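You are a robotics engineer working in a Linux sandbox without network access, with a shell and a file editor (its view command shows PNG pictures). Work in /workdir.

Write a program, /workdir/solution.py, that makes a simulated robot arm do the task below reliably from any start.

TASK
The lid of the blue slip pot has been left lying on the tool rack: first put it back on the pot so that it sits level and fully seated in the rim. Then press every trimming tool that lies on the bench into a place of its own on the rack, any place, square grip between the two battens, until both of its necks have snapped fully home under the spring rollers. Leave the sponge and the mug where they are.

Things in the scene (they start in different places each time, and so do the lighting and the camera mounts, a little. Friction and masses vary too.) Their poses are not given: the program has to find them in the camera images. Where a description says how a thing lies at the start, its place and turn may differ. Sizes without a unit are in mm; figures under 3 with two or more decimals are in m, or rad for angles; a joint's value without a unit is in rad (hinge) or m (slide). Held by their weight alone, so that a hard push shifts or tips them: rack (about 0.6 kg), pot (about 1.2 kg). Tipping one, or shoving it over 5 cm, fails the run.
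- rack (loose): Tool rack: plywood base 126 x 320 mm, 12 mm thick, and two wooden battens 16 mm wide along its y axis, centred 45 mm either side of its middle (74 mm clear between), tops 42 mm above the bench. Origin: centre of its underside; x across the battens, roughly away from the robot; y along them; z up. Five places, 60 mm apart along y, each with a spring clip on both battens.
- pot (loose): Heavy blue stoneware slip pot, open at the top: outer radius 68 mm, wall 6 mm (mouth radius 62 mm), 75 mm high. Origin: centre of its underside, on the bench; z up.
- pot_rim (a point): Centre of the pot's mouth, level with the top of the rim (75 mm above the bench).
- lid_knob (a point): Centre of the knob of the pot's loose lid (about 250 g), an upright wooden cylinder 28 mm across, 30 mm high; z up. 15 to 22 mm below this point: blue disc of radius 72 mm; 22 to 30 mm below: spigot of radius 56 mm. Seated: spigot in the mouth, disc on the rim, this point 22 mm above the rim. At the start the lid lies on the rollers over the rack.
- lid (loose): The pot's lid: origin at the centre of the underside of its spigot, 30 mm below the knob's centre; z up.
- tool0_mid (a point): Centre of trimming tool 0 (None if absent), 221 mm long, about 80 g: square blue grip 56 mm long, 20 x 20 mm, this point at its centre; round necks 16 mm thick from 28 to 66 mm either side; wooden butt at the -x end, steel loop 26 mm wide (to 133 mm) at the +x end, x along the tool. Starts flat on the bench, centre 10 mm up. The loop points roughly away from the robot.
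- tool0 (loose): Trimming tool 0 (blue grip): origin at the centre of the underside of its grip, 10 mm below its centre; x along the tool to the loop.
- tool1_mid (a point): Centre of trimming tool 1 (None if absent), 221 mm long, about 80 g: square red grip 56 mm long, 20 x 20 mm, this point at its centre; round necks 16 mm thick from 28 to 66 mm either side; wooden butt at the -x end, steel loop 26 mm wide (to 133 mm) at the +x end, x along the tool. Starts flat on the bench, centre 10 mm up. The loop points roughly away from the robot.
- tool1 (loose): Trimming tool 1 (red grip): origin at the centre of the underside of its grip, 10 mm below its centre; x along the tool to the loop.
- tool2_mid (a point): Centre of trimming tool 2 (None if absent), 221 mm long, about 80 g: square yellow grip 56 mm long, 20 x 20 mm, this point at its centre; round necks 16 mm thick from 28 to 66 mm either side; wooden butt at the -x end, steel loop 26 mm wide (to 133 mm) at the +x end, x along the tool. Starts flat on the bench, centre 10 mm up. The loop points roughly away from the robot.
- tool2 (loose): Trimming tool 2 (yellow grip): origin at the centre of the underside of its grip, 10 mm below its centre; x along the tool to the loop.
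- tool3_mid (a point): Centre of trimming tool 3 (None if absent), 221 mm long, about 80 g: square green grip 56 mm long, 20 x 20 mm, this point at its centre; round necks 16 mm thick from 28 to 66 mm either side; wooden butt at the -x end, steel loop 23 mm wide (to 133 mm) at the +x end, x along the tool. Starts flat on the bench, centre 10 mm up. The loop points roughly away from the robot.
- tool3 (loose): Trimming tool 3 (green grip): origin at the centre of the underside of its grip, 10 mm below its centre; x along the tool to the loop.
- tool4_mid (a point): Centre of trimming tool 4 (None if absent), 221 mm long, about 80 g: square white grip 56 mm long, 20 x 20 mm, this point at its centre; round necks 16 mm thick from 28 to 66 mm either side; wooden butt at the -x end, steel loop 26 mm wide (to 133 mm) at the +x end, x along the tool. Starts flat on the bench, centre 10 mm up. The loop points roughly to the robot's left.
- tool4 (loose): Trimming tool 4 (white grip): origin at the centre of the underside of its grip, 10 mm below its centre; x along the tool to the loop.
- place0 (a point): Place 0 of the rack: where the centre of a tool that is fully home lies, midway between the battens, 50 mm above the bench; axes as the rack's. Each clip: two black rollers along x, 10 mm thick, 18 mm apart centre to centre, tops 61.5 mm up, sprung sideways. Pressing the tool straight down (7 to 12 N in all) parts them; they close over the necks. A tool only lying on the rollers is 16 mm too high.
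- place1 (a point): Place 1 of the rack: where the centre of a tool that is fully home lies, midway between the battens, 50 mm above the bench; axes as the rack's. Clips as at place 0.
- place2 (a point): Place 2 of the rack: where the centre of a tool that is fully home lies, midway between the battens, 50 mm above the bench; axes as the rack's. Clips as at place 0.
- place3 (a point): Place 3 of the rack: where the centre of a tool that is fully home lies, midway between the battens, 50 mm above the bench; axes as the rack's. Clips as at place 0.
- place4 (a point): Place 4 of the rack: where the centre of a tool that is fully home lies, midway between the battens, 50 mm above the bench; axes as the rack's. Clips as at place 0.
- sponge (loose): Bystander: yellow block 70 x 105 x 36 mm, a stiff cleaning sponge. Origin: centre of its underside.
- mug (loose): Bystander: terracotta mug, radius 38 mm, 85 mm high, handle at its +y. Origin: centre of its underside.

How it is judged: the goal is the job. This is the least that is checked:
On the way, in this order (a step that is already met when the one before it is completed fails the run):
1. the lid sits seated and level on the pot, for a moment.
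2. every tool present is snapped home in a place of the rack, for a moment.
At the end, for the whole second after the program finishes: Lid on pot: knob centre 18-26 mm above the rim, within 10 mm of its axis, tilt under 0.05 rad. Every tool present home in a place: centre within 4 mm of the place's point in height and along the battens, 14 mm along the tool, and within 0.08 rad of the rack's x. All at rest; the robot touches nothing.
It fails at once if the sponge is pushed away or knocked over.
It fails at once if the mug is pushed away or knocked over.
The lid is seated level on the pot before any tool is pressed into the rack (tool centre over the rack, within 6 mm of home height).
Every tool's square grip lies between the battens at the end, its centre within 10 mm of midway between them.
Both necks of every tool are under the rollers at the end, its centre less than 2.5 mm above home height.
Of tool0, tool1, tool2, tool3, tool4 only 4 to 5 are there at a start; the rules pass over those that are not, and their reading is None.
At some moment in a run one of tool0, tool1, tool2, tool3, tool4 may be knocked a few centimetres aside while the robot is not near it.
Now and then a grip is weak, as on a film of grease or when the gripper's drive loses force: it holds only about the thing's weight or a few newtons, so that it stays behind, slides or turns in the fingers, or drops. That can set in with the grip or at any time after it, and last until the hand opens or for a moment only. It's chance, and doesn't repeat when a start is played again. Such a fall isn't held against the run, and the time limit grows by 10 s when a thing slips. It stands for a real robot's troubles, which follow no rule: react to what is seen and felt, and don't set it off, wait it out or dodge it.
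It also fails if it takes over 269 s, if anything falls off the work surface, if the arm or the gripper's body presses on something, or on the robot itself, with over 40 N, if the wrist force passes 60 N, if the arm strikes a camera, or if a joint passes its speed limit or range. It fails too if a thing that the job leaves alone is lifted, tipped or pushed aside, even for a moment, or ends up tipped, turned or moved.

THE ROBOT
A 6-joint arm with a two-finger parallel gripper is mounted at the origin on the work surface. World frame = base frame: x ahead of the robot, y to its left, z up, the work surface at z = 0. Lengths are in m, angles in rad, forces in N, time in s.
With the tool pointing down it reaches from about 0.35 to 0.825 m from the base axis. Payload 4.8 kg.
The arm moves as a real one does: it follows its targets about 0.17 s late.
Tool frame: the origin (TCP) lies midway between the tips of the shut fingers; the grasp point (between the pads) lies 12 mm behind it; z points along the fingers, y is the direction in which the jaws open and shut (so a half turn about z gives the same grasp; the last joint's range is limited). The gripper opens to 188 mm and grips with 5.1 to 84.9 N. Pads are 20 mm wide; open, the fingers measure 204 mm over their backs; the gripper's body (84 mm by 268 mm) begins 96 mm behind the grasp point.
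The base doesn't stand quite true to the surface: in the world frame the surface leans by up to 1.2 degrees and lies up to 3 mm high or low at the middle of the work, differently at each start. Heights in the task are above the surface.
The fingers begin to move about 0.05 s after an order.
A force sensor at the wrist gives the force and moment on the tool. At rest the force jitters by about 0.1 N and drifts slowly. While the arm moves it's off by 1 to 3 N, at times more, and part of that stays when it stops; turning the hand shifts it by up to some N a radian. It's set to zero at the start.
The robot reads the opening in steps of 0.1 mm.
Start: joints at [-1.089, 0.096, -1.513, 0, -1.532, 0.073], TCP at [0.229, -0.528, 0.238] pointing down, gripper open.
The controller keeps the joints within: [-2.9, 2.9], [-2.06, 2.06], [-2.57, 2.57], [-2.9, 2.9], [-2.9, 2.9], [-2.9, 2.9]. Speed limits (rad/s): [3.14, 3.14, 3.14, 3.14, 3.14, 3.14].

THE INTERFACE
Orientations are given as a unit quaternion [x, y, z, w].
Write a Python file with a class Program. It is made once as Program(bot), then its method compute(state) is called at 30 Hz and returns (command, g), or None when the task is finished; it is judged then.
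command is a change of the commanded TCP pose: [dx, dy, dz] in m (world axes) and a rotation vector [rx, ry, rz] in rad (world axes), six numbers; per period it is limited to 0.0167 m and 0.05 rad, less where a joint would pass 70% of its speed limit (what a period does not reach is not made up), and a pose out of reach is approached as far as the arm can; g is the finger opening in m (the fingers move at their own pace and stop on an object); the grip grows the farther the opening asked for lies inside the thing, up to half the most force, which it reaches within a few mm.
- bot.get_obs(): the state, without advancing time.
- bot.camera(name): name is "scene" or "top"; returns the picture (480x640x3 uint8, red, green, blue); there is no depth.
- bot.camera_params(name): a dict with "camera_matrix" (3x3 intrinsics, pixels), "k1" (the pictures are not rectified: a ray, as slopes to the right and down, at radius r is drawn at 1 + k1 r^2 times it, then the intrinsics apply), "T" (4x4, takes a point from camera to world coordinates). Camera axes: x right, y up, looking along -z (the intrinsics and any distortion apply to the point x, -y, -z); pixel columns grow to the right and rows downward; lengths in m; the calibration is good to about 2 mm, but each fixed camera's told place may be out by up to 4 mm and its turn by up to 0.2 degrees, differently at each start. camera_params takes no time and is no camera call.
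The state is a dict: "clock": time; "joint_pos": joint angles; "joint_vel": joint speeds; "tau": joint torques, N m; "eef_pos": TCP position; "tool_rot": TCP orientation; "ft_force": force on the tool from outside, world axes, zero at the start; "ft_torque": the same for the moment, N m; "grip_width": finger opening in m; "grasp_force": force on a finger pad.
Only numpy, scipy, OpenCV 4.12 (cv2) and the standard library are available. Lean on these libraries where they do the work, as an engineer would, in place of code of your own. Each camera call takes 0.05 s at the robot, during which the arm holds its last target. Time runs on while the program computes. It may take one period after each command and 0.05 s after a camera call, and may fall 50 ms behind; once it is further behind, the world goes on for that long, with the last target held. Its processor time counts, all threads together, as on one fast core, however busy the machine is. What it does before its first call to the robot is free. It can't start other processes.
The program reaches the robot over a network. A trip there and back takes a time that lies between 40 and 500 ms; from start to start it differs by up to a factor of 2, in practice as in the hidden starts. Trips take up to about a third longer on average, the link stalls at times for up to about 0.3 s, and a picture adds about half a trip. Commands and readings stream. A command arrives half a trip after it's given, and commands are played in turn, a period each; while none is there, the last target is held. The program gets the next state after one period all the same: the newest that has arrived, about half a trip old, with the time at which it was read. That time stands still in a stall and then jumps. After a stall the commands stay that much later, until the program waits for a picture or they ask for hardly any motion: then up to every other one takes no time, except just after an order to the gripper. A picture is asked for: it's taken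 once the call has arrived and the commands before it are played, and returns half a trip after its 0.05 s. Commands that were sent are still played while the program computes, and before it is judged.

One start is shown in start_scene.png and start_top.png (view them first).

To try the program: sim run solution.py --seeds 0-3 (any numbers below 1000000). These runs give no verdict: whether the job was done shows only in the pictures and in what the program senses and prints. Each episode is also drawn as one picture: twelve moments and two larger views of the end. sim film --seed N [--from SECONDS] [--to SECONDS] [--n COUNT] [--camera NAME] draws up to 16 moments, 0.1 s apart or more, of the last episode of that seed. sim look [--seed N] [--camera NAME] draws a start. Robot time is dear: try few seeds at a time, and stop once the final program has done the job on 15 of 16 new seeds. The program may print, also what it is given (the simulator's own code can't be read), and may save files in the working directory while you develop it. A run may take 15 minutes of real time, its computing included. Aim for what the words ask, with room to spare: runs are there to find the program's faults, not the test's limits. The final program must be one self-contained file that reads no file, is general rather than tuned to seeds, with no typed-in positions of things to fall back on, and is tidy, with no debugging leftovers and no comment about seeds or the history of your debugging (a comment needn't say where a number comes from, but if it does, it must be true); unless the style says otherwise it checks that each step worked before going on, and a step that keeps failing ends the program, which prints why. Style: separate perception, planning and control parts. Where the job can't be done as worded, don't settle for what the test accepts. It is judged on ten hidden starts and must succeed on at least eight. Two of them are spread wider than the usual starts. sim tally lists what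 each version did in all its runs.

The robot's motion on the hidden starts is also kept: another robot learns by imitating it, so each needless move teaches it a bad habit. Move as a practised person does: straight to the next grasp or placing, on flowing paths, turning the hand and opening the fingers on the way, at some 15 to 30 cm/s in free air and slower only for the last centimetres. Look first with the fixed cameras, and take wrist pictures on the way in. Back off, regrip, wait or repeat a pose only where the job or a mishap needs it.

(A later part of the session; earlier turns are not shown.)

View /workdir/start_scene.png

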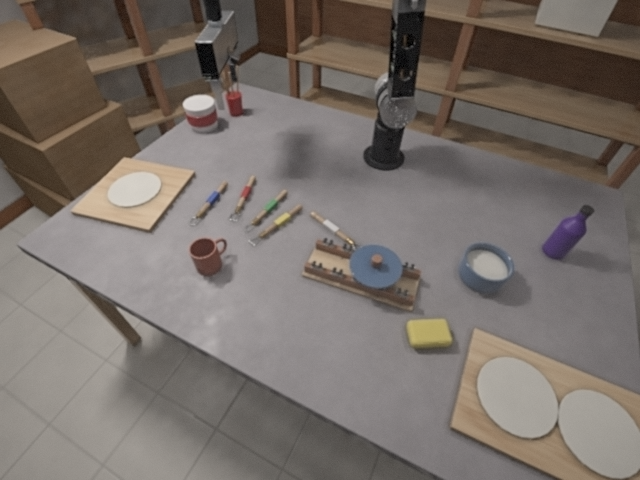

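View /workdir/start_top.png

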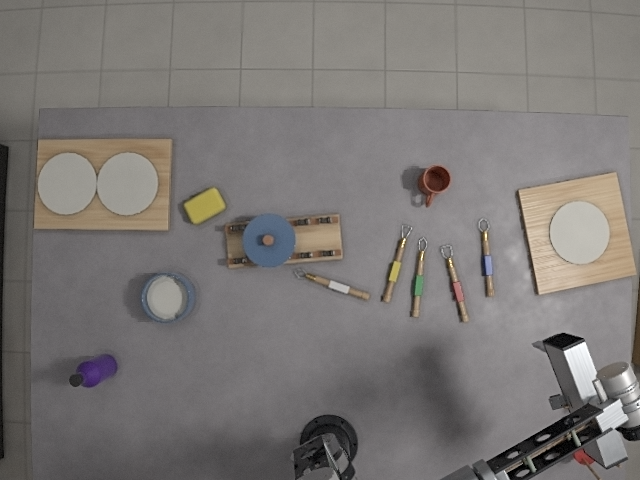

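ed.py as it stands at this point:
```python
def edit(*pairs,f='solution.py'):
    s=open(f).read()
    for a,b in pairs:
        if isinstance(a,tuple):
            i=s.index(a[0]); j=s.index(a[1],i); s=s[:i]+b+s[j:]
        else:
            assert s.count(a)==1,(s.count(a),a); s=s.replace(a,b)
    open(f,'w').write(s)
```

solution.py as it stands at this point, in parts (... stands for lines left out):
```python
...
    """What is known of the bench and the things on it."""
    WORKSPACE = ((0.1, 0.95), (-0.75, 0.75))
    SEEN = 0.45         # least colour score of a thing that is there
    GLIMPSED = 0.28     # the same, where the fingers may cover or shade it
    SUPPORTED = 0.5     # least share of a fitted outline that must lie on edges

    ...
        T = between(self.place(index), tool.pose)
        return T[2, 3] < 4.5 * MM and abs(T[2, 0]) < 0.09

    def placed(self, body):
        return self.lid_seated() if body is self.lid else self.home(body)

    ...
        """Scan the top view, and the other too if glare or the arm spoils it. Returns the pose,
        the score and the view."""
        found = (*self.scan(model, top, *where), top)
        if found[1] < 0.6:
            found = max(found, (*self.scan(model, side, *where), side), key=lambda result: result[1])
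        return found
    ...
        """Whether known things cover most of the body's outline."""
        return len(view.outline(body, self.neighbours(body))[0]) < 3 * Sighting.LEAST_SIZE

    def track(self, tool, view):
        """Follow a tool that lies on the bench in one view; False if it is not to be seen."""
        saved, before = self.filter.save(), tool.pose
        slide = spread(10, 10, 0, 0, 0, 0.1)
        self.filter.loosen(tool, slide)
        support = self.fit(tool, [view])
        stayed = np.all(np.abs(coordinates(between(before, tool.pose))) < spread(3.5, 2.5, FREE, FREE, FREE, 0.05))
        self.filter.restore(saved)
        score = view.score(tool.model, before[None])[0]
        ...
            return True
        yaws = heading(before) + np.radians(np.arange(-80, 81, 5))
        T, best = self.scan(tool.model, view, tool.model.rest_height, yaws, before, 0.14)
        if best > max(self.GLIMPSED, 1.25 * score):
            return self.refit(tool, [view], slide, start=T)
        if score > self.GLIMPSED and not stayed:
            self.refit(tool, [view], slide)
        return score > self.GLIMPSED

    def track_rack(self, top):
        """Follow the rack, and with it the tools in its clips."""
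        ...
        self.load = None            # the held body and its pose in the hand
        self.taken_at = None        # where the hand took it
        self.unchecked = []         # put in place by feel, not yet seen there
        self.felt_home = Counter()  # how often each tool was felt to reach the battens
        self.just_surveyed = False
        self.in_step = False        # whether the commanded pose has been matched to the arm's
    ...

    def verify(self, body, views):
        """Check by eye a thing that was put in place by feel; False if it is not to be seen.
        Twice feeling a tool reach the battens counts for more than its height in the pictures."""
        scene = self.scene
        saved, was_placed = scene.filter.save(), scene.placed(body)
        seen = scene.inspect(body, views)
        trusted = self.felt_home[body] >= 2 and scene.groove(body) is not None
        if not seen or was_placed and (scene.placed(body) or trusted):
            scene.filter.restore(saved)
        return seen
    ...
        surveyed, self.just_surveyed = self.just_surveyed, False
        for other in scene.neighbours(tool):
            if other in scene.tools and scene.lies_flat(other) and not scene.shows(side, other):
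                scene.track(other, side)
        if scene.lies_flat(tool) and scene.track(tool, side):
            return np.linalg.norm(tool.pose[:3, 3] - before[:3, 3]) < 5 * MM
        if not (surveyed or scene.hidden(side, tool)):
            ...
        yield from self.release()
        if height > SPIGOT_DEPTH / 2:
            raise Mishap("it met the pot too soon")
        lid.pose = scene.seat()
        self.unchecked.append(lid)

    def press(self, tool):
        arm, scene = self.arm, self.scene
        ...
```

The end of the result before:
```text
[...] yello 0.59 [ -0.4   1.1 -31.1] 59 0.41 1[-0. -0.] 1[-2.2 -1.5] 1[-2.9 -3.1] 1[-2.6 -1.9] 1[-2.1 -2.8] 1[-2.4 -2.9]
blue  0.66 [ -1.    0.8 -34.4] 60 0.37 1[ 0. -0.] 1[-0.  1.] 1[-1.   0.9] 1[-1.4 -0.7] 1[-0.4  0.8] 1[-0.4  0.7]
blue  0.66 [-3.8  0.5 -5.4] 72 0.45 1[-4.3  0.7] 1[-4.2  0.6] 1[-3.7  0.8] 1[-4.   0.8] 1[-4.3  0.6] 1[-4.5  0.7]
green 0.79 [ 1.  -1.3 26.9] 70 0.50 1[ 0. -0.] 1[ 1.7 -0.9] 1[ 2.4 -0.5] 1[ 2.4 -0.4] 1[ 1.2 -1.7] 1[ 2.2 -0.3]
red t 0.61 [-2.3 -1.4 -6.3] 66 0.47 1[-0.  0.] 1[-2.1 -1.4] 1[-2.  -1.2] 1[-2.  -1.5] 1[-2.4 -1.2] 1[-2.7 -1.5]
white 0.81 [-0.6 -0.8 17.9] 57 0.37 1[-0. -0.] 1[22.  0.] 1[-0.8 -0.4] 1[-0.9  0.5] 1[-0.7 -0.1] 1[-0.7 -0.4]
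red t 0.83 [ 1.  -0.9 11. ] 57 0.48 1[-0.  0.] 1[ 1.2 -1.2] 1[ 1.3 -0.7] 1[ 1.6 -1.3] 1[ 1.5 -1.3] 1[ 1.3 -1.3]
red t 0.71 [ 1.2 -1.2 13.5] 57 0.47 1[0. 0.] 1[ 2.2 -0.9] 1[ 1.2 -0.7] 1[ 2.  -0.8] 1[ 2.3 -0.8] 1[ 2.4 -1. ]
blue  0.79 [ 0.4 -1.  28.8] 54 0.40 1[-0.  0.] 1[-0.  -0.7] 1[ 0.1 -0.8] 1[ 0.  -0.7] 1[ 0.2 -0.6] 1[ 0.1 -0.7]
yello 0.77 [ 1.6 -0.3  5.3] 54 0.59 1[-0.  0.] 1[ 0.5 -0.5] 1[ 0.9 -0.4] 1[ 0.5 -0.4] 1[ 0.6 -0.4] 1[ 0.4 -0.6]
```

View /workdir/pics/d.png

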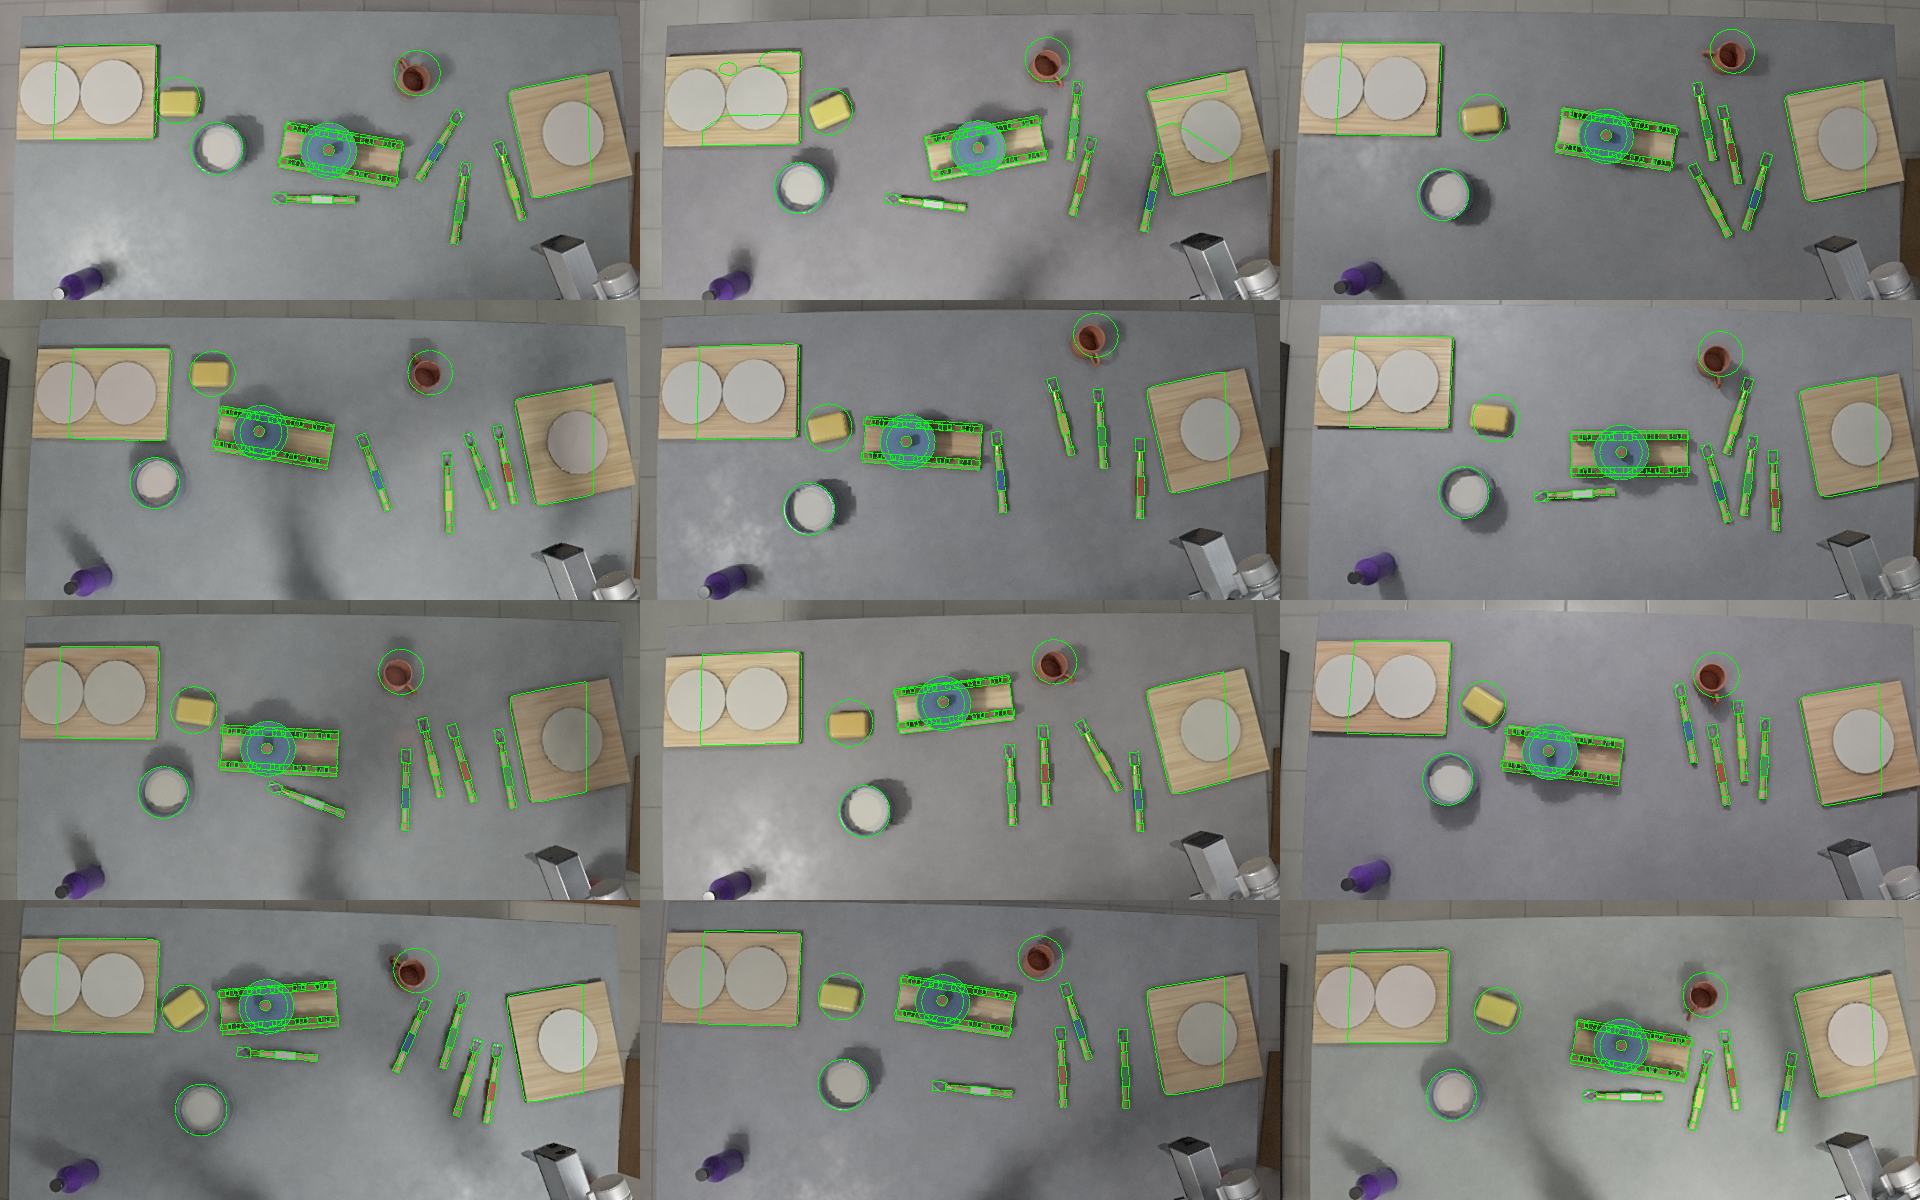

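```bash
cd /workdir; python3 - <<'E'
from ed import edit
edit(
('''    def track(self, tool, view):
        """Follow a tool that lies on the bench in one view; False if it is not to be seen."""''','''    def track(self, tool, view, least_score=CLEAR):
        """Follow a tool that lies on the bench in one view; False if it is not to be seen."""'''),
("spread(3.5, 2.5, FREE, FREE, FREE, 0.05)","spread(5, 2.5, FREE, FREE, FREE, 0.05)"),
('''        if best > max(self.GLIMPSED, 1.25 * score):''','''        if best > max(least_score, 1.25 * score):'''),
('''        if score > self.GLIMPSED and not stayed:
            self.refit(tool, [view], slide)
        return score > self.GLIMPSED
''','''        if score > least_score and not stayed:
            self.refit(tool, [view], slide)
        return score > least_score
'''),
("    GLIMPSED = 0.28 ","    CLEAR = 0.6         # the same, for a thing in plain view\n    GLIMPSED = 0.28 "),
("if found[1] < 0.6:","if found[1] < self.CLEAR:"),
("scene.track(tool, side):","scene.track(tool, side, scene.GLIMPSED):"),
("scene.track(other, side)","scene.track(other, side, scene.SEEN)"),
("        trusted = self.felt_home[body] >= 2 and scene.groove(body) is not None\n","        trusted = self.felt_home[body] >= 2 and scene.over_its_place(body)\n"),
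("Twice feeling a tool reach the battens counts","Twice feeling it arrive counts"),
("# how often each tool was felt to reach the battens","# how often each thing was felt to arrive in its place"),
('''        lid.pose = scene.seat()
''','''        lid.pose = scene.seat()
        self.felt_home[lid] += 1
'''),
('''    def placed(self, body):''','''    def over_its_place(self, body):
        if body is self.lid:
            return np.linalg.norm(between(self.seat(), body.pose)[:3, 3]) < 8 * MM
        return self.groove(body) is not None

    def placed(self, body):'''),
)
E
awk 'length>118{print FILENAME": "FNR": "length}' solution.py; sed -n '/^class Scene/,$p' solution.py | head -330
```

```bash
cd /workdir; sed -n '/^# ==* control/,$p' solution.py
```

```text
solution.py: 266: 121
solution.py: 291: 121
class Scene:
    """What is known of the bench and the things on it."""
    WORKSPACE = ((0.1, 0.95), (-0.75, 0.75))
    SEEN = 0.45         # least colour score of a thing that is there
    CLEAR = 0.6         # the same, for a thing in plain view
    GLIMPSED = 0.28     # the same, where the fingers may cover or shade it
    SUPPORTED = 0.5     # least share of a fitted outline that must lie on edges

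    def __init__(self, bot):
        self.filter = Filter()
        self.random = np.random.default_rng(0)
        self.cameras = {name: Camera(name, bot.camera_params(name)) for name in ("top", "scene")}
        for camera in self.cameras.values():
            self.filter.reset(camera, spread(2.3, 2.3, 2.3, 0.002, 0.002, 0.002))
        self.bench = Body("bench", pose((0.55, 0, 0)))
        self.filter.reset(self.bench, spread(0, 0, 1.8, 0.01, 0.01, 0))
        self.things, self.tools = [], []
        self.lid = self.pot = self.rack = None

    # -------------------------------------------------------------- queries

    def level(self, height):
        """The plane at a height above the bench, with its origin near the robot's base."""
        return self.bench.pose @ pose((-self.bench.pose[0, 3], 0, height))

    def lies_flat(self, body, within=2 * MM):
        T = between(self.bench.pose, body.pose)
        return T[2, 3] < body.model.rest_height + within and tilt(T) < 0.06

    def neighbours(self, body):
        return [thing for thing in self.things
                if thing is not body and np.linalg.norm(thing.pose[:3, 3] - body.pose[:3, 3]) < 0.3]

    def seat(self):
        return self.pot.pose @ pose((0, 0, LID_SEATED))

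    def place(self, index):
        return self.rack.pose @ pose((0, PLACES[index], HOME_HEIGHT))

    def lid_seated(self):
        """A spigot that stands on the rim lifts that side by its whole depth."""
        T = between(self.seat(), self.lid.pose)
        return np.hypot(*T[:2, 3]) < 9 * MM and abs(T[2, 3]) + 59 * MM * tilt(T) < 0.65 * SPIGOT_DEPTH

    def groove(self, tool):
        """The place in whose clips the tool lies, home or not; else None."""
        for index in range(len(PLACES)):
            x, y, z, _, _, yaw = coordinates(between(self.place(index), tool.pose))
            if abs(x) < 11 * MM and abs(y) < 5 * MM and -6 * MM < z < 21 * MM and abs(np.sin(yaw)) < 0.08:
                return index
        return None

    def home(self, tool):
        index = self.groove(tool)
        if index is None:
            return False
        T = between(self.place(index), tool.pose)
        return T[2, 3] < 4.5 * MM and abs(T[2, 0]) < 0.09

    def over_its_place(self, body):
        if body is self.lid:
            return np.linalg.norm(between(self.seat(), body.pose)[:3, 3]) < 8 * MM
        return self.groove(body) is not None

    def placed(self, body):
        return self.lid_seated() if body is self.lid else self.home(body)

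    # ------------------------------------------------------------ searching

    def climb(self, model, views, start, sigma, rounds=5):
        """Cross-entropy search for the pose with the best colours, from a start pose."""
        twists = self.random.normal(size=(600, 6)) * sigma
        twists[0] = 0
        for _ in range(rounds):
            poses = nudge(start, twists)
            scores = np.mean([view.score(model, poses) for view in views], axis=0)
            elite = twists[np.argsort(-scores)[:16]]
            mean = elite.mean(0)
            twists = np.vstack([elite, mean + self.random.normal(size=(120, 16)) @ (elite - mean) * 0.33])
        return nudge(start, mean), scores.max()

    def scan(self, model, view, height, yaws=(0.0,), near=None, within=0.0):
        """The best level pose of a model at a height, and its score: anywhere on the bench, or
        within a distance of a pose and the closer to it the better."""
        plane = self.level(height)
        window = self.WORKSPACE if near is None else near[:2, 3:] + (-within, within)
        spots = view.spots(model, plane, window)
        if len(spots) == 0:
            return plane, 0.0
        poses = plane @ flat_pose(spots[:, :1], spots[:, 1:], 0, np.array(yaws)).reshape(-1, 4, 4)
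        scores = view.score(model, poses)
        if near is not None:
            scores = scores / (1 + (np.linalg.norm(poses[:, :2, 3] - near[:2, 3], axis=1) / 0.3) ** 2)
        sigma = spread(4, 4, 0, 0, 0, 0.05 * (len(yaws) > 1))
        return self.climb(model, [view], poses[np.argmax(scores)], sigma, rounds=3)

    def scan_either(self, model, top, side, *where):
        """Scan the top view, and the other too if glare or the arm spoils it. Returns the pose,
        the score and the view."""
        found = (*self.scan(model, top, *where), top)
        if found[1] < self.CLEAR:
            found = max(found, (*self.scan(model, side, *where), side), key=lambda result: result[1])
        return found

    def fit(self, body, views, reach=2, rounds=2):
        """Update the filter with the body's outline; returns the share of it found in the views."""
        kalman, saved = self.filter, self.filter.save()
        others = self.neighbours(body)
        slots = kalman.slots(body, *self.cameras.values())
        errors = np.zeros(len(kalman.covariance))
        for turn in range(rounds):
            sightings = [Sighting(view, body, others, min(reach, 2) if turn else reach) for view in views]
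            sightings = [sighting for sighting in sightings if sighting.size >= Sighting.LEAST_SIZE]
            if not sightings:
                kalman.restore(saved)
                return 0.0
            start = errors
            for _ in range(4):
                information, pull = np.zeros((len(slots),) * 2), np.zeros(len(slots))
                for sighting in sightings:
                    used = kalman.slots(body, sighting.camera)
                    rows = np.flatnonzero(np.isin(slots, used))
                    precision = sighting.precision()
                    information[np.ix_(rows, rows)] += precision @ sighting.jacobian
                    pull[rows] += precision @ (sighting.offsets + sighting.jacobian @ start[used])
                errors = kalman.gain(slots, information) @ pull
                for sighting in sightings:
                    sighting.reweigh((errors - start)[kalman.slots(body, sighting.camera)])
            kalman.restore(saved)
            kalman.move(errors)
        kalman.shrink(slots, information)
        return np.average([s.support() for s in sightings], weights=[s.size for s in sightings])

    def refit(self, body, views, sigma, start=None, reach=2, rounds=2):
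        """Fit a body that may have moved by sigma; nothing changes unless the outline is found."""
        saved = self.filter.save()
        if start is not None:
            body.pose = start
        self.filter.loosen(body, sigma)
        if self.fit(body, views, reach, rounds) >= self.SUPPORTED:
            return True
        self.filter.restore(saved)
        return False

    def rest(self, body, height, slack=0.3):
        """Take in that the body lies level at a height above the bench, within slack mm."""
        self.filter.relate(self.bench, body, np.array([0, 0, height, 0, 0, 0]),
                           spread(FREE, FREE, slack, slack / 100, slack / 100, FREE))

    def add(self, name, model, found, height, slack=0.3):
        T, score = found[:2]
        if score < self.SEEN:
            return None
        body = Body(name, T, model)
        self.things.append(body)
        self.filter.reset(body, spread(30, 30, 30, 0.1, 0.1, 0.1 if model is not LID else 0))
        self.rest(body, height, slack)
        return body

    def discover(self, top, side):
        """Find everything in the first two views, and from them the lie of the bench."""
        self.lid = self.add("lid", LID, self.scan_either(LID, top, side, LID_ON_RACK), LID_ON_RACK, slack=1.0)
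        self.pot = self.add("pot", POT, self.scan_either(POT, top, side, 0), 0)
        if self.lid is None or self.pot is None:
            raise GiveUp("the lid or the pot is not to be seen")
        turns = self.lid.pose @ flat_pose(0, 0, -LID_ON_RACK, np.radians(np.arange(-88, 90, 4)))
        poses = (turns[:, None] @ pose(grid(np.arange(-24, 25, 8), np.arange(-128, 129, 8), 0))).reshape(-1, 4, 4)
        best = poses[np.argmax(top.score(RACK, poses))]
        self.rack = self.add("rack", RACK, self.climb(RACK, [top], best, spread(4, 4, 0, 0, 0, 0.03)), 0)
        if self.rack is None:
            raise GiveUp("the rack is not to be seen under the lid")
        self.add("mug", MUG, self.scan(MUG, top, 0), 0)
        self.add("sponge", SPONGE, self.scan(SPONGE, top, 0), 0)
        candidates = self.new_tools(top, self.SEEN)
        for body in (self.rack, self.lid, self.pot):
            self.fit(body, [top, side], reach=5)
        self.confirm(candidates, [top, side])
        self.add_boards(top)

    def add_boards(self, top, thickness=18 * MM):
        """Broad pieces of wood on the bench, other than the rack, are kept clear of."""
        cells, wood = top.chart("wood", self.level(0), self.WORKSPACE, thickness)
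        mask = (wood > 0.6).astype(np.uint8)
        mask = cv2.morphologyEx(mask, cv2.MORPH_OPEN, cv2.getStructuringElement(cv2.MORPH_ELLIPSE, (9, 9)))
        for contour in cv2.findContours(mask, cv2.RETR_EXTERNAL, cv2.CHAIN_APPROX_SIMPLE)[0]:
            columns, rows = cv2.convexHull(contour)[:, 0].T
            corners = cells[rows, columns]
            centre = corners.mean(0) * (1, 1, 0)
            T = self.level(0) @ pose(centre)
            if np.linalg.norm(T[:3, 3] - self.rack.pose[:3, 3]) > 0.22:
                slab = Part(np.vstack([corners - centre, (corners - centre) * (1, 1, 0)]), "wood", False)
                self.things.append(Body("board", T, Model([slab], [], 0.0)))

    def new_tools(self, top, least_score):
        """Candidates on the bench for the tools that are not known yet."""
        candidates = []
        for colour in TOOL_COLOURS:
            name, model = colour + " tool", tool_model(colour)
            if all(tool.name != name for tool in self.tools):
                yaws = np.radians(np.arange(-85, 90, 5) + (90 if colour == "white" else 0))
                found = self.scan(model, top, model.rest_height, yaws)
                if found[1] >= least_score:
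                    candidates.append(self.add(name, model, found, model.rest_height))
        return candidates

    def confirm(self, candidates, views):
        for tool in candidates:
            if self.refit(tool, views, np.zeros(6), reach=4):
                self.tools.append(tool)
            else:
                self.things.remove(tool)

    # ------------------------------------------------------------- tracking

    def shows(self, view, body):
        return view.share(body.model.patches[0], body.pose[None])[0] > 0.12

    def hidden(self, view, body):
        """Whether known things cover most of the body's outline."""
        return len(view.outline(body, self.neighbours(body))[0]) < 3 * Sighting.LEAST_SIZE

    def track(self, tool, view, least_score=CLEAR):
        """Follow a tool that lies on the bench in one view; False if it is not to be seen."""
        saved, before = self.filter.save(), tool.pose
        slide = spread(10, 10, 0, 0, 0, 0.1)
        self.filter.loosen(tool, slide)
        support = self.fit(tool, [view])
        stayed = np.all(np.abs(coordinates(between(before, tool.pose))) < spread(5, 2.5, FREE, FREE, FREE, 0.05))
        self.filter.restore(saved)
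        score = view.score(tool.model, before[None])[0]
        if stayed and support > (0.68 if score < self.SEEN else self.SUPPORTED):
            return True
        yaws = heading(before) + np.radians(np.arange(-80, 81, 5))
        T, best = self.scan(tool.model, view, tool.model.rest_height, yaws, before, 0.14)
        if best > max(least_score, 1.25 * score):
            return self.refit(tool, [view], slide, start=T)
        if score > least_score and not stayed:
            self.refit(tool, [view], slide)
        return score > least_score

    def track_rack(self, top):
        """Follow the rack, and with it the tools in its clips."""
        racked = [(tool, between(self.rack.pose, tool.pose)) for tool in self.tools if self.groove(tool) is not None]
        if not self.refit(self.rack, [top], spread(1.5, 1.5, 0, 0, 0, 0.01), reach=3):
            sigma = spread(12, 12, 0, 0, 0, 0.08)
            T, score = self.climb(RACK, [top], self.rack.pose, sigma)
            if score > self.SEEN:
                self.refit(self.rack, [top], sigma, start=T)
        for tool, in_rack in racked:
            tool.pose = self.rack.pose @ in_rack

    def inspect(self, body, views):
        """Measure a thing that was put in place, in two views; False if they do not show it."""
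        sigma = spread(5, 5, 8, 0.1, 0.1, 0) if body is self.lid else spread(5, 2, 10, 0, 0.15, 0.02)
        return self.refit(body, views, sigma, reach=4, rounds=3) and any(self.shows(v, body) for v in views)

    def relocate(self, body, top, side):
        """Find a thing that fell, however it lies; False if it is not to be seen."""
        model, is_lid = body.model, body is self.lid
        yaws = (0.0,) if is_lid else np.radians(np.arange(0, 360, 5))
        T, _, view = self.scan_either(model, top, side, model.rest_height + 25 * MM, yaws, body.pose, 0.4)
        ray = view.camera.pose[:3, 3] - T[:3, 3]
        lifts = pose(np.outer(np.arange(-27, 85, 3) * MM, ray / ray[2]))
        leans = np.arange(-6, 7) * 0.09
        leans = grid(leans[::2], leans[::2], 0) / MM if is_lid else grid(0, leans, 0) / MM
        poses = ((lifts @ T)[:, None] @ pose(rotvec=leans)).reshape(-1, 4, 4)
        best = poses[np.argmax(top.score(model, poses) + side.score(model, poses))]
        sigma = spread(4, 4, 4, 0.1, 0.1, 0) if is_lid else spread(4, 3, 3, 0, 0.06, 0.04)
        T, score = self.climb(model, [top, side], best, sigma)
        if not is_lid and top.forwardness(T) + 0.5 * side.forwardness(T) + 0.1 * T[:3, 0] @ body.pose[:3, 0] < 0:
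            T = T @ HALF_TURN
        if score < self.SEEN * 0.8 or not self.refit(body, [top, side], 4 * sigma, start=T, reach=3, rounds=3):
            return False
        if self.lies_flat(body, within=4.5 * MM):
            self.filter.loosen(body, spread(0, 0, 2, 0.05, 0.05, 0))
            self.rest(body, model.rest_height)
        elif is_lid and tilt(body.pose) > 0.12:     # y level, so that the hand's long body is too
            self.filter.spin(body, np.arctan(body.pose[2, 1] / body.pose[2, 0]))
        return True

    def clamp(self, body, hand):
        """The shut jaws have centred and squared the body; returns its pose in the hand."""
        x, _, z, _, pitch, yaw = coordinates(between(hand, body.pose))
        squared = pose((x, 0, z), (0, pitch, 0)) @ flat_pose(0, 0, 0, np.pi * round(yaw / np.pi))
        body.pose = hand @ squared
        self.filter.reset(body, spread(0, 0.3, 0, 0.004, 0, 0.004))
        return squared

    def check_held(self, body, side):
        """Whether the body still sits in the hand as it was taken. If so, seeing it there
        also ties the cameras to the arm."""
        saved, before = self.filter.save(), body.pose
        found = self.refit(body, [side], spread(0.7, 0, 3, 0, 0.1, 0), reach=4)
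        change = coordinates(between(before, body.pose))
        self.filter.restore(saved)
        if not found or abs(change[2]) > 4 * MM or abs(change[4]) > 0.08:
            return False
        return self.refit(body, [side], spread(0.4, 0, 0.4, 0, 0, 0), reach=4)

    def find_held(self, body, top, side):
        """Measure a body that slid or turned between the pads; False if it is not to be seen."""
        sigma = spread(3, 0, 5, 0, 0.25, 0)
        T, _ = self.climb(body.model, [top, side], body.pose, sigma)
        return self.refit(body, [side], sigma, start=T, rounds=3)


# ================================================================== planning

CLEARANCE = 20 * MM         # above obstacles on the way
TRAVEL_SPEED, LIFT_SPEED, TURN_SPEED = 0.27, 0.18, 1.2
WRIST_RANGE = 2.7

Grasp = namedtuple("Grasp", "hand opening margin")


def progress(duration, easing):
    """Share of a move done after each period: steady speed between eased ends."""
    steady, ends = max(1, round(duration / PERIOD)), max(3, round(easing / PERIOD))
    speeds = np.convolve(np.ones(steady), np.hanning(ends + 2)[1:-1])
    return np.cumsum(speeds) / speeds.sum()


def wrist_angle(T):
    """How far the hand is turned from the arm's plane."""
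    return wrap(heading(T) - np.arctan2(T[1, 3], T[0, 3]))


def blend(start, goal, shares):
    """Poses on the straight line between two, turning the way that the wrist's range allows."""
    yaws = [np.arctan2(T[1, 3], T[0, 3]) + wrist_angle(T) for T in (start, goal)]
```

```text
# =================================================================== control

class Arm:
    """Streams poses of the hand (fingertips' frame, z up) to the robot. Moves are generators
    that yield one command a period."""
    FLIP = pose(rotvec=(np.pi, 0, 0))
    BUMP_FORCE = 25.0

    def __init__(self, state):
        self.read(state)
        self.command, self.opening = self.hand, state["grip_width"]
        self.velocity, self.held_width = np.zeros(6), None

    def read(self, state):
        self.clock, self.width, self.grip_force = state["clock"], state["grip_width"], state["grasp_force"]
        self.force = np.array(state["ft_force"])
        self.joint_speed = np.abs(state["joint_vel"]).max()
        self.hand = pose(state["eef_pos"], Rotation.from_quat(state["tool_rot"]).as_rotvec()) @ self.FLIP

    def step(self, target):
        shift = target[:3, 3] - self.command[:3, 3]
        turn = Rotation.from_matrix(target[:3, :3] @ self.command[:3, :3].T).as_rotvec()
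        shift = shift / max(1.0, np.linalg.norm(shift) / 0.016)
        turn = turn / max(1.0, np.linalg.norm(turn) / 0.048)
        self.velocity, self.command = np.r_[shift, turn], self.moved(shift, turn)
        yield self.velocity, self.opening

    def moved(self, shift, turn):
        T = pose(rotvec=turn) @ self.command
        T[:3, 3] = self.command[:3, 3] + shift
        return T

    def wait(self, periods):
        for _ in range(periods):
            yield from self.step(self.command)

    def wait_until(self, condition, patience):
        deadline = self.clock + patience
        while not condition() and self.clock < deadline:
            yield from self.step(self.command)
        return condition()

    def miss(self):
        return np.linalg.norm(self.hand[:3, 3] - self.command[:3, 3])

    def settle(self):
        """Come to rest in free air and take the measured pose as the commanded one."""
        yield from self.wait(6)
        yield from self.arrive(15 * MM)
        if (yield from self.wait_until(lambda: self.joint_speed < 0.012, 1.5)):
            self.command = self.hand

    def arrive(self, within):
        yield from self.wait_until(lambda: self.miss() < within, 0.8)

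    def has_lost_load(self):
        return self.held_width is not None and self.width < self.held_width - 5.5 * MM

    def check_load(self):
        if self.has_lost_load():
            raise Mishap("it slipped out of the fingers")

    def brake(self):
        velocity = self.velocity
        for share in (0.8, 0.6, 0.4, 0.2):
            yield from self.step(self.moved(share * velocity[:3], share * velocity[3:]))

    def follow(self, path, opening=None, bump=BUMP_FORCE):
        """Play a path. The fingers go to `opening` once the hand is well on its way."""
        start = self.command[:3, 3]
        for target in path:
            if opening is not None and np.linalg.norm(target[:2, 3] - start[:2]) > 30 * MM:
                self.opening = opening
            yield from self.step(target)
            self.check_load()
            push, shift = np.linalg.norm(self.force), self.velocity[:3]
            if -self.force @ shift > bump * np.linalg.norm(shift) or push > bump + 15.0:
                yield from self.recoil(3 * MM * self.force / push)
                raise Mishap("the hand bumped into something")
        if opening is not None:
            self.opening = opening

    def recoil(self, shift):
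        """Take the command back to where the hand really is, plus a shift."""
        target = pose(shift) @ self.hand
        while not np.allclose(self.command, target, atol=1e-5):
            yield from self.step(target)
        yield from self.wait(2)

    def ease_off(self):
        yield from self.recoil(np.array([0, 0, 1 * MM]))

    def feel_down(self, goal, stop, overshoot, soft_above=FREE, rest_force=None):
        """Sink towards and past the goal until the force `stop` is felt; returns the height
        above the goal then, or None if `overshoot` was used up. The arm is stiff and answers
        late, so the command may lead the hand only a little, and a little more while it is
        higher than `soft_above`, where nothing hard is to be met."""
        rest_force = self.force if rest_force is None else rest_force
        up, deadline = goal[:3, 2], self.clock + 10.0
        while self.clock < deadline:
            height, push = up @ (self.hand[:3, 3] - goal[:3, 3]), self.force - rest_force
            if push @ up > stop:
                return height
            if height < -overshoot:
                break
            lead = (3.2 + np.clip(push @ up / 5, 0, 3.3)) * MM
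            lowest = min(height - lead, max(height - 6.5 * MM, soft_above - 3 * MM))
            sink = np.clip(0.5 * (up @ (self.command[:3, 3] - goal[:3, 3]) - lowest), 0, 0.025 * PERIOD)
            across = push @ goal[:3, 1]
            give = 0.3 * MM * PERIOD * (across - np.clip(across, -1.5, 1.5))
            yield from self.step(pose(give * goal[:3, 1] - sink * up) @ self.command)
            self.check_load()
        return None


# ====================================================================== task

class Task:
    ATTEMPTS = 6            # per thing
    HARD_STOP = 16.0        # N; more than the rollers can resist

    def __init__(self, bot):
        self.bot, self.arm = bot, Arm(bot.get_obs())
        self.scene = Scene(bot)
        self.planner = Planner(self.scene)
        self.load = None            # the held body and its pose in the hand
        self.taken_at = None        # where the hand took it
        self.unchecked = []         # put in place by feel, not yet seen there
        self.felt_home = Counter()  # how often each thing was felt to arrive in its place
        self.just_surveyed = False
        self.in_step = False        # whether the commanded pose has been matched to the arm's

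    def run(self):
        scene, attempts = self.scene, Counter()
        scene.discover(self.look("top"), self.look("scene"))
        while True:
            body = self.planner.next_thing(self.arm.command)
            if body is None:
                yield from self.survey(scene.rack.pose[:3, 3])
                if self.planner.next_thing(self.arm.command) is None:
                    if len(scene.tools) < 4:
                        raise GiveUp(f"only {len(scene.tools)} tools were found")
                    print(f"Done: the lid is on the pot and {len(scene.tools)} tools are in the rack.")
                    return
                continue
            attempts[body] += 1
            if attempts[body] > self.ATTEMPTS:
                raise GiveUp(f"the {body.name} is still not in place after {self.ATTEMPTS} attempts")
            try:
                yield from self.job(body)
            except Mishap as mishap:
                print(f"{self.arm.clock:.1f} s, {body.name}: {mishap}")
                yield from self.recover(body)

    def job(self, body):
        if body is self.scene.lid:
            yield from self.pick(body)
            yield from self.seat_lid()
        elif self.scene.groove(body) is not None:
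            yield from self.push_home(body)
        elif self.planner.grasp(body).margin < 2 * MM:
            yield from self.drag_clear(body)
        else:
            yield from self.pick(body)
            yield from self.press(body)

    # -------------------------------------------------------------- helpers

    def look(self, name):
        image = self.bot.camera(name)
        self.arm.read(self.bot.get_obs())
        self.carry_along()
        return View(self.scene.cameras[name], image, Body("hand", self.arm.hand, hand_model(self.arm.width)))

    def carry_along(self):
        if self.load:
            self.load[0].pose = self.arm.hand @ self.load[1]

    def hand_for(self, body_pose):
        return body_pose @ np.linalg.inv(self.load[1])

    def travel(self, goal, opening=None):
        yield from self.arm.follow(self.planner.arch(self.arm.command, goal, self.load), opening)

    def slide(self, goal, speed=0.08, bump=10.0):
        yield from self.arm.follow(straight_path(self.arm.command, goal, speed), bump=bump)

    def let_go(self):
        self.carry_along()
        self.arm.opening = self.arm.held_width + 18 * MM
        self.load = self.arm.held_width = None
        yield from self.arm.wait(1)

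    def wait_open(self):
        arm = self.arm
        if not (yield from arm.wait_until(lambda: arm.width > arm.opening - 8 * MM, 1.5)):
            raise Mishap("the fingers do not open")

    def release(self):
        """Open the fingers, and meanwhile see whether the waiting tools are where they were."""
        scene = self.scene
        yield from self.let_go()
        top = self.look("top")
        for tool in scene.tools:
            if scene.lies_flat(tool):
                scene.track(tool, top)
        yield from self.wait_open()

    def verify(self, body, views):
        """Check by eye a thing that was put in place by feel; False if it is not to be seen.
        Twice feeling it arrive counts for more than its height in the pictures."""
        scene = self.scene
        saved, was_placed = scene.filter.save(), scene.placed(body)
        seen = scene.inspect(body, views)
        trusted = self.felt_home[body] >= 2 and scene.over_its_place(body)
        if not seen or was_placed and (scene.placed(body) or trusted):
            scene.filter.restore(saved)
        return seen

    def review(self, top, side):
        """Follow the rack, and look over what was put in place since the last time."""
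        self.scene.track_rack(top)
        self.unchecked = [body for body in self.unchecked if not self.verify(body, [top, side])]

    def survey(self, spot, lost=None):
        """Move the arm out of the way and look everything over with both cameras."""
        scene = self.scene
        yield from self.travel(self.planner.lookout(self.arm.command, spot))
        yield from self.arm.arrive(10 * MM) if lost is None else self.arm.settle()
        top, side = self.look("top"), self.look("scene")
        scene.track_rack(top)
        if lost is scene.lid:
            scene.refit(scene.pot, [top, side], spread(3, 3, 0, 0, 0, 0), reach=4)
        if lost is not None and not scene.relocate(lost, top, side):
            raise GiveUp(f"the {lost.name} is not to be seen")
        for body in [scene.lid] + scene.tools:
            if body is not lost:
                seen = scene.track(body, top) if scene.lies_flat(body) else self.verify(body, [top, side])
                if not seen and not scene.relocate(body, top, side):
                    print(f"The {body.name} is hidden; it is taken to be where it was left.")
        scene.confirm(scene.new_tools(top, 0.75), [top, side])
        self.unchecked, self.just_surveyed = [], True

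    def recover(self, body):
        arm = self.arm
        yield from arm.brake()
        if arm.has_lost_load():
            self.carry_along()
            lay_at = self.taken_at @ self.load[1]
            self.load = arm.held_width = None
            if np.linalg.norm(lay_at[:2, 3] - body.pose[:2, 3]) < 40 * MM:
                body.pose = lay_at
                if body is not self.scene.lid and self.scene.lies_flat(body):
                    return      # it stayed behind, and the next approach looks at it anyway
        elif self.load:
            yield from self.put_back()
        yield from self.survey(body.pose[:3, 3], lost=body)

    def put_back(self):
        """Lay a badly held thing down where it was taken."""
        try:
            yield from self.travel(raised(self.taken_at, 50 * MM))
            yield from self.arm.arrive(2 * MM)
            yield from self.arm.feel_down(self.taken_at, 10.0, 0.0, 15 * MM)
            yield from self.arm.recoil(np.zeros(3))
        except Mishap as mishap:
            print(f"{self.arm.clock:.1f} s, putting it back: {mishap}")
        yield from self.let_go()
        yield from self.arm.wait(8)

    # ---------------------------------------------------------------- steps

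    def pick(self, body):
        arm, scene = self.arm, self.scene
        is_lid = body is scene.lid
        hover = pose((0, 0, (38 if is_lid else 34) * MM))
        grasp = self.planner.grasp(body)
        yield from self.travel(grasp.hand @ hover, grasp.opening)
        side = None if is_lid else self.look("scene")
        if not self.in_step or not is_lid and arm.miss() > 12 * MM:
            yield from arm.settle()
            self.in_step = True
        sure = is_lid or self.still_there(body, side)
        grasp = self.planner.grasp(body)
        if duration(arm.command, grasp.hand @ hover, 0.05) > 0.2:
            yield from self.travel(grasp.hand @ hover, grasp.opening)
        arm.opening = grasp.opening
        yield from self.lower_around(grasp, sure)
        width = KNOB_WIDTH if is_lid else GRIP_WIDTH
        arm.opening = width - 12 * MM
        yield from arm.wait(1)
        if not is_lid:
            self.review(self.look("top"), side)
        try:
            if not (is_lid or scene.lid_seated()):
                raise Mishap("it must wait, the lid is not seated after all")
            yield from self.grip_firmly(width)
        except Mishap:
            arm.opening = grasp.opening
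            yield from self.wait_open()
            raise
        arm.held_width, self.taken_at = width, arm.hand
        self.load = body, scene.clamp(body, arm.hand)

    def still_there(self, tool, side):
        """A last look under the hand. True if the tool lies flat just where it was thought to."""
        scene, before = self.scene, tool.pose
        surveyed, self.just_surveyed = self.just_surveyed, False
        for other in scene.neighbours(tool):
            if other in scene.tools and scene.lies_flat(other) and not scene.shows(side, other):
                scene.track(other, side, scene.SEEN)
        if scene.lies_flat(tool) and scene.track(tool, side, scene.GLIMPSED):
            return np.linalg.norm(tool.pose[:3, 3] - before[:3, 3]) < 5 * MM
        if not (surveyed or scene.hidden(side, tool)):
            raise Mishap("it is not where it was")
        return False

    def lower_around(self, grasp, sure):
        """Lower the open fingers on either side of a thing; by feel if it may be in their way."""
        arm = self.arm
        if sure and grasp.margin > 7 * MM:
            yield from self.slide(grasp.hand)
        else:
            rest_force = arm.force
            yield from self.slide(grasp.hand @ pose((0, 0, 22 * MM)))
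            if (yield from arm.feel_down(grasp.hand, 7.0, -3 * MM, rest_force=rest_force)) is not None:
                yield from arm.recoil(np.array([0, 0, 3 * MM]))
                raise Mishap("a finger landed on something")
        yield from arm.arrive(5 * MM)

    def grip_firmly(self, width):
        """Check the closing fingers, and take hold afresh if they press only weakly."""
        arm, squeeze = self.arm, self.arm.opening
        for _ in range(3):
            yield from arm.wait_until(lambda: arm.width < width + 2 * MM, 1.2)
            yield from arm.wait_until(lambda: arm.grip_force > 15.0 or arm.width < width - 5 * MM, 0.3)
            if abs(arm.width - width) > 5 * MM:
                raise Mishap("the fingers did not close on it")
            if arm.grip_force > 15.0:
                return
            print(f"{arm.clock:.1f} s: the grip is weak, taking hold again")
            arm.opening = width + 12 * MM
            yield from self.wait_open()
            arm.opening = squeeze
        raise Mishap("no firm grip")

    def seat_lid(self):
        arm, scene, lid = self.arm, self.scene, self.scene.lid
        yield from self.travel(raised(self.hand_for(scene.seat()), 26 * MM))
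        yield from arm.arrive(2.5 * MM)
        side = self.look("scene")
        arm.check_load()
        if not scene.check_held(lid, side):
            found = scene.find_held(lid, self.look("top"), side)
            if not found or tilt(between(arm.hand, lid.pose)) > 0.5:
                raise Mishap("it turned in the fingers")
        self.load = lid, between(arm.hand, lid.pose)
        rest_force, goal = arm.force, self.hand_for(scene.seat())
        yield from self.slide(raised(goal, SPIGOT_DEPTH + 3 * MM), 0.06)
        height = yield from arm.feel_down(goal, 3.5, 8 * MM, rest_force=rest_force)
        if height is None:
            raise Mishap("the pot was not felt")
        yield from arm.recoil(np.zeros(3))
        yield from self.release()
        if height > SPIGOT_DEPTH / 2:
            raise Mishap("it met the pot too soon")
        lid.pose = scene.seat()
        self.felt_home[lid] += 1
        self.unchecked.append(lid)

    def press(self, tool):
        arm, scene = self.arm, self.scene
        place = scene.place(self.planner.free_place(tool))
        if abs(wrist_angle(self.hand_for(place))) > WRIST_RANGE:
            place = place @ HALF_TURN
        goal = self.hand_for(place)
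        yield from self.travel(raised(goal, ON_ROLLERS + 4 * MM))
        height = yield from arm.feel_down(goal, self.HARD_STOP, 7 * MM, soft_above=2 * MM)
        yield from arm.ease_off()
        yield from self.release()
        if height is None:
            print(f"{arm.clock:.1f} s, {tool.name}: the fingers slid down it while pressing")
            self.left_in(tool, place, ON_ROLLERS)
        elif height > 5 * MM:
            raise Mishap("it stopped short of home")
        else:
            self.left_in(tool, place, 0.0)

    def left_in(self, tool, place, height):
        along = np.clip(between(place, tool.pose)[0, 3], -9 * MM, 9 * MM)
        tool.pose = place @ pose((along, 0, height))
        self.felt_home[tool] += height == 0
        if tool not in self.unchecked:
            self.unchecked.append(tool)

    def touch_top(self, tool, top, stop, overshoot, soft_above=FREE):
        """Bring the shut fingertips down on the middle of a tool's grip."""
        arm = self.arm
        if abs(wrist_angle(top)) > np.pi / 2:
            top = top @ HALF_TURN
        standoff = tool.pose[2, 3] + GRIP_WIDTH / 2 - top[2, 3]
        yield from self.travel(raised(top, standoff + 18 * MM))
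        yield from arm.arrive(6 * MM)
        arm.opening = 2 * MM
        yield from arm.wait_until(lambda: arm.width < 12 * MM, 1.5)
        rest_force = arm.force
        yield from self.slide(raised(top, standoff + 4 * MM), 0.06)
        height = yield from arm.feel_down(top, stop, overshoot, soft_above, rest_force)
        yield from arm.recoil(np.zeros(3))
        return height

    def push_home(self, tool):
        """Finish a tool that lies on the rollers with a push of the fingertips."""
        place = self.scene.place(self.scene.groove(tool))
        if tool.pose[:3, 0] @ place[:3, 0] < 0:
            place = place @ HALF_TURN
        height = yield from self.touch_top(tool, place @ pose((0, 0, GRIP_WIDTH / 2)), self.HARD_STOP, 8 * MM, 5 * MM)
        if height is None or height > 6 * MM:
            raise Mishap("it does not go home when pushed")
        self.left_in(tool, place, 0.0)

    def drag_clear(self, tool):
        """Draw a tool that leaves no room for a finger away from its neighbour."""
        shift = self.planner.way_out(tool)
        top = tool.pose @ pose((0, 0, GRIP_WIDTH / 2))
        if (yield from self.touch_top(tool, top, 4.0, 8 * MM)) is not None:
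            yield from self.slide(pose(shift) @ self.arm.command, 0.04, bump=20.0)
        yield from self.survey(tool.pose[:3, 3], lost=tool)


class Program:
    def __init__(self, bot):
        self.task = Task(bot)
        self.steps = self.task.run()

    def compute(self, state):
        self.task.arm.read(state)
        try:
            if state["clock"] > TIME_LIMIT:
                raise GiveUp("time is up")
            return next(self.steps, None)
        except (GiveUp, Mishap) as reason:
            print(f"Stopped: {reason}.")
            return None
```

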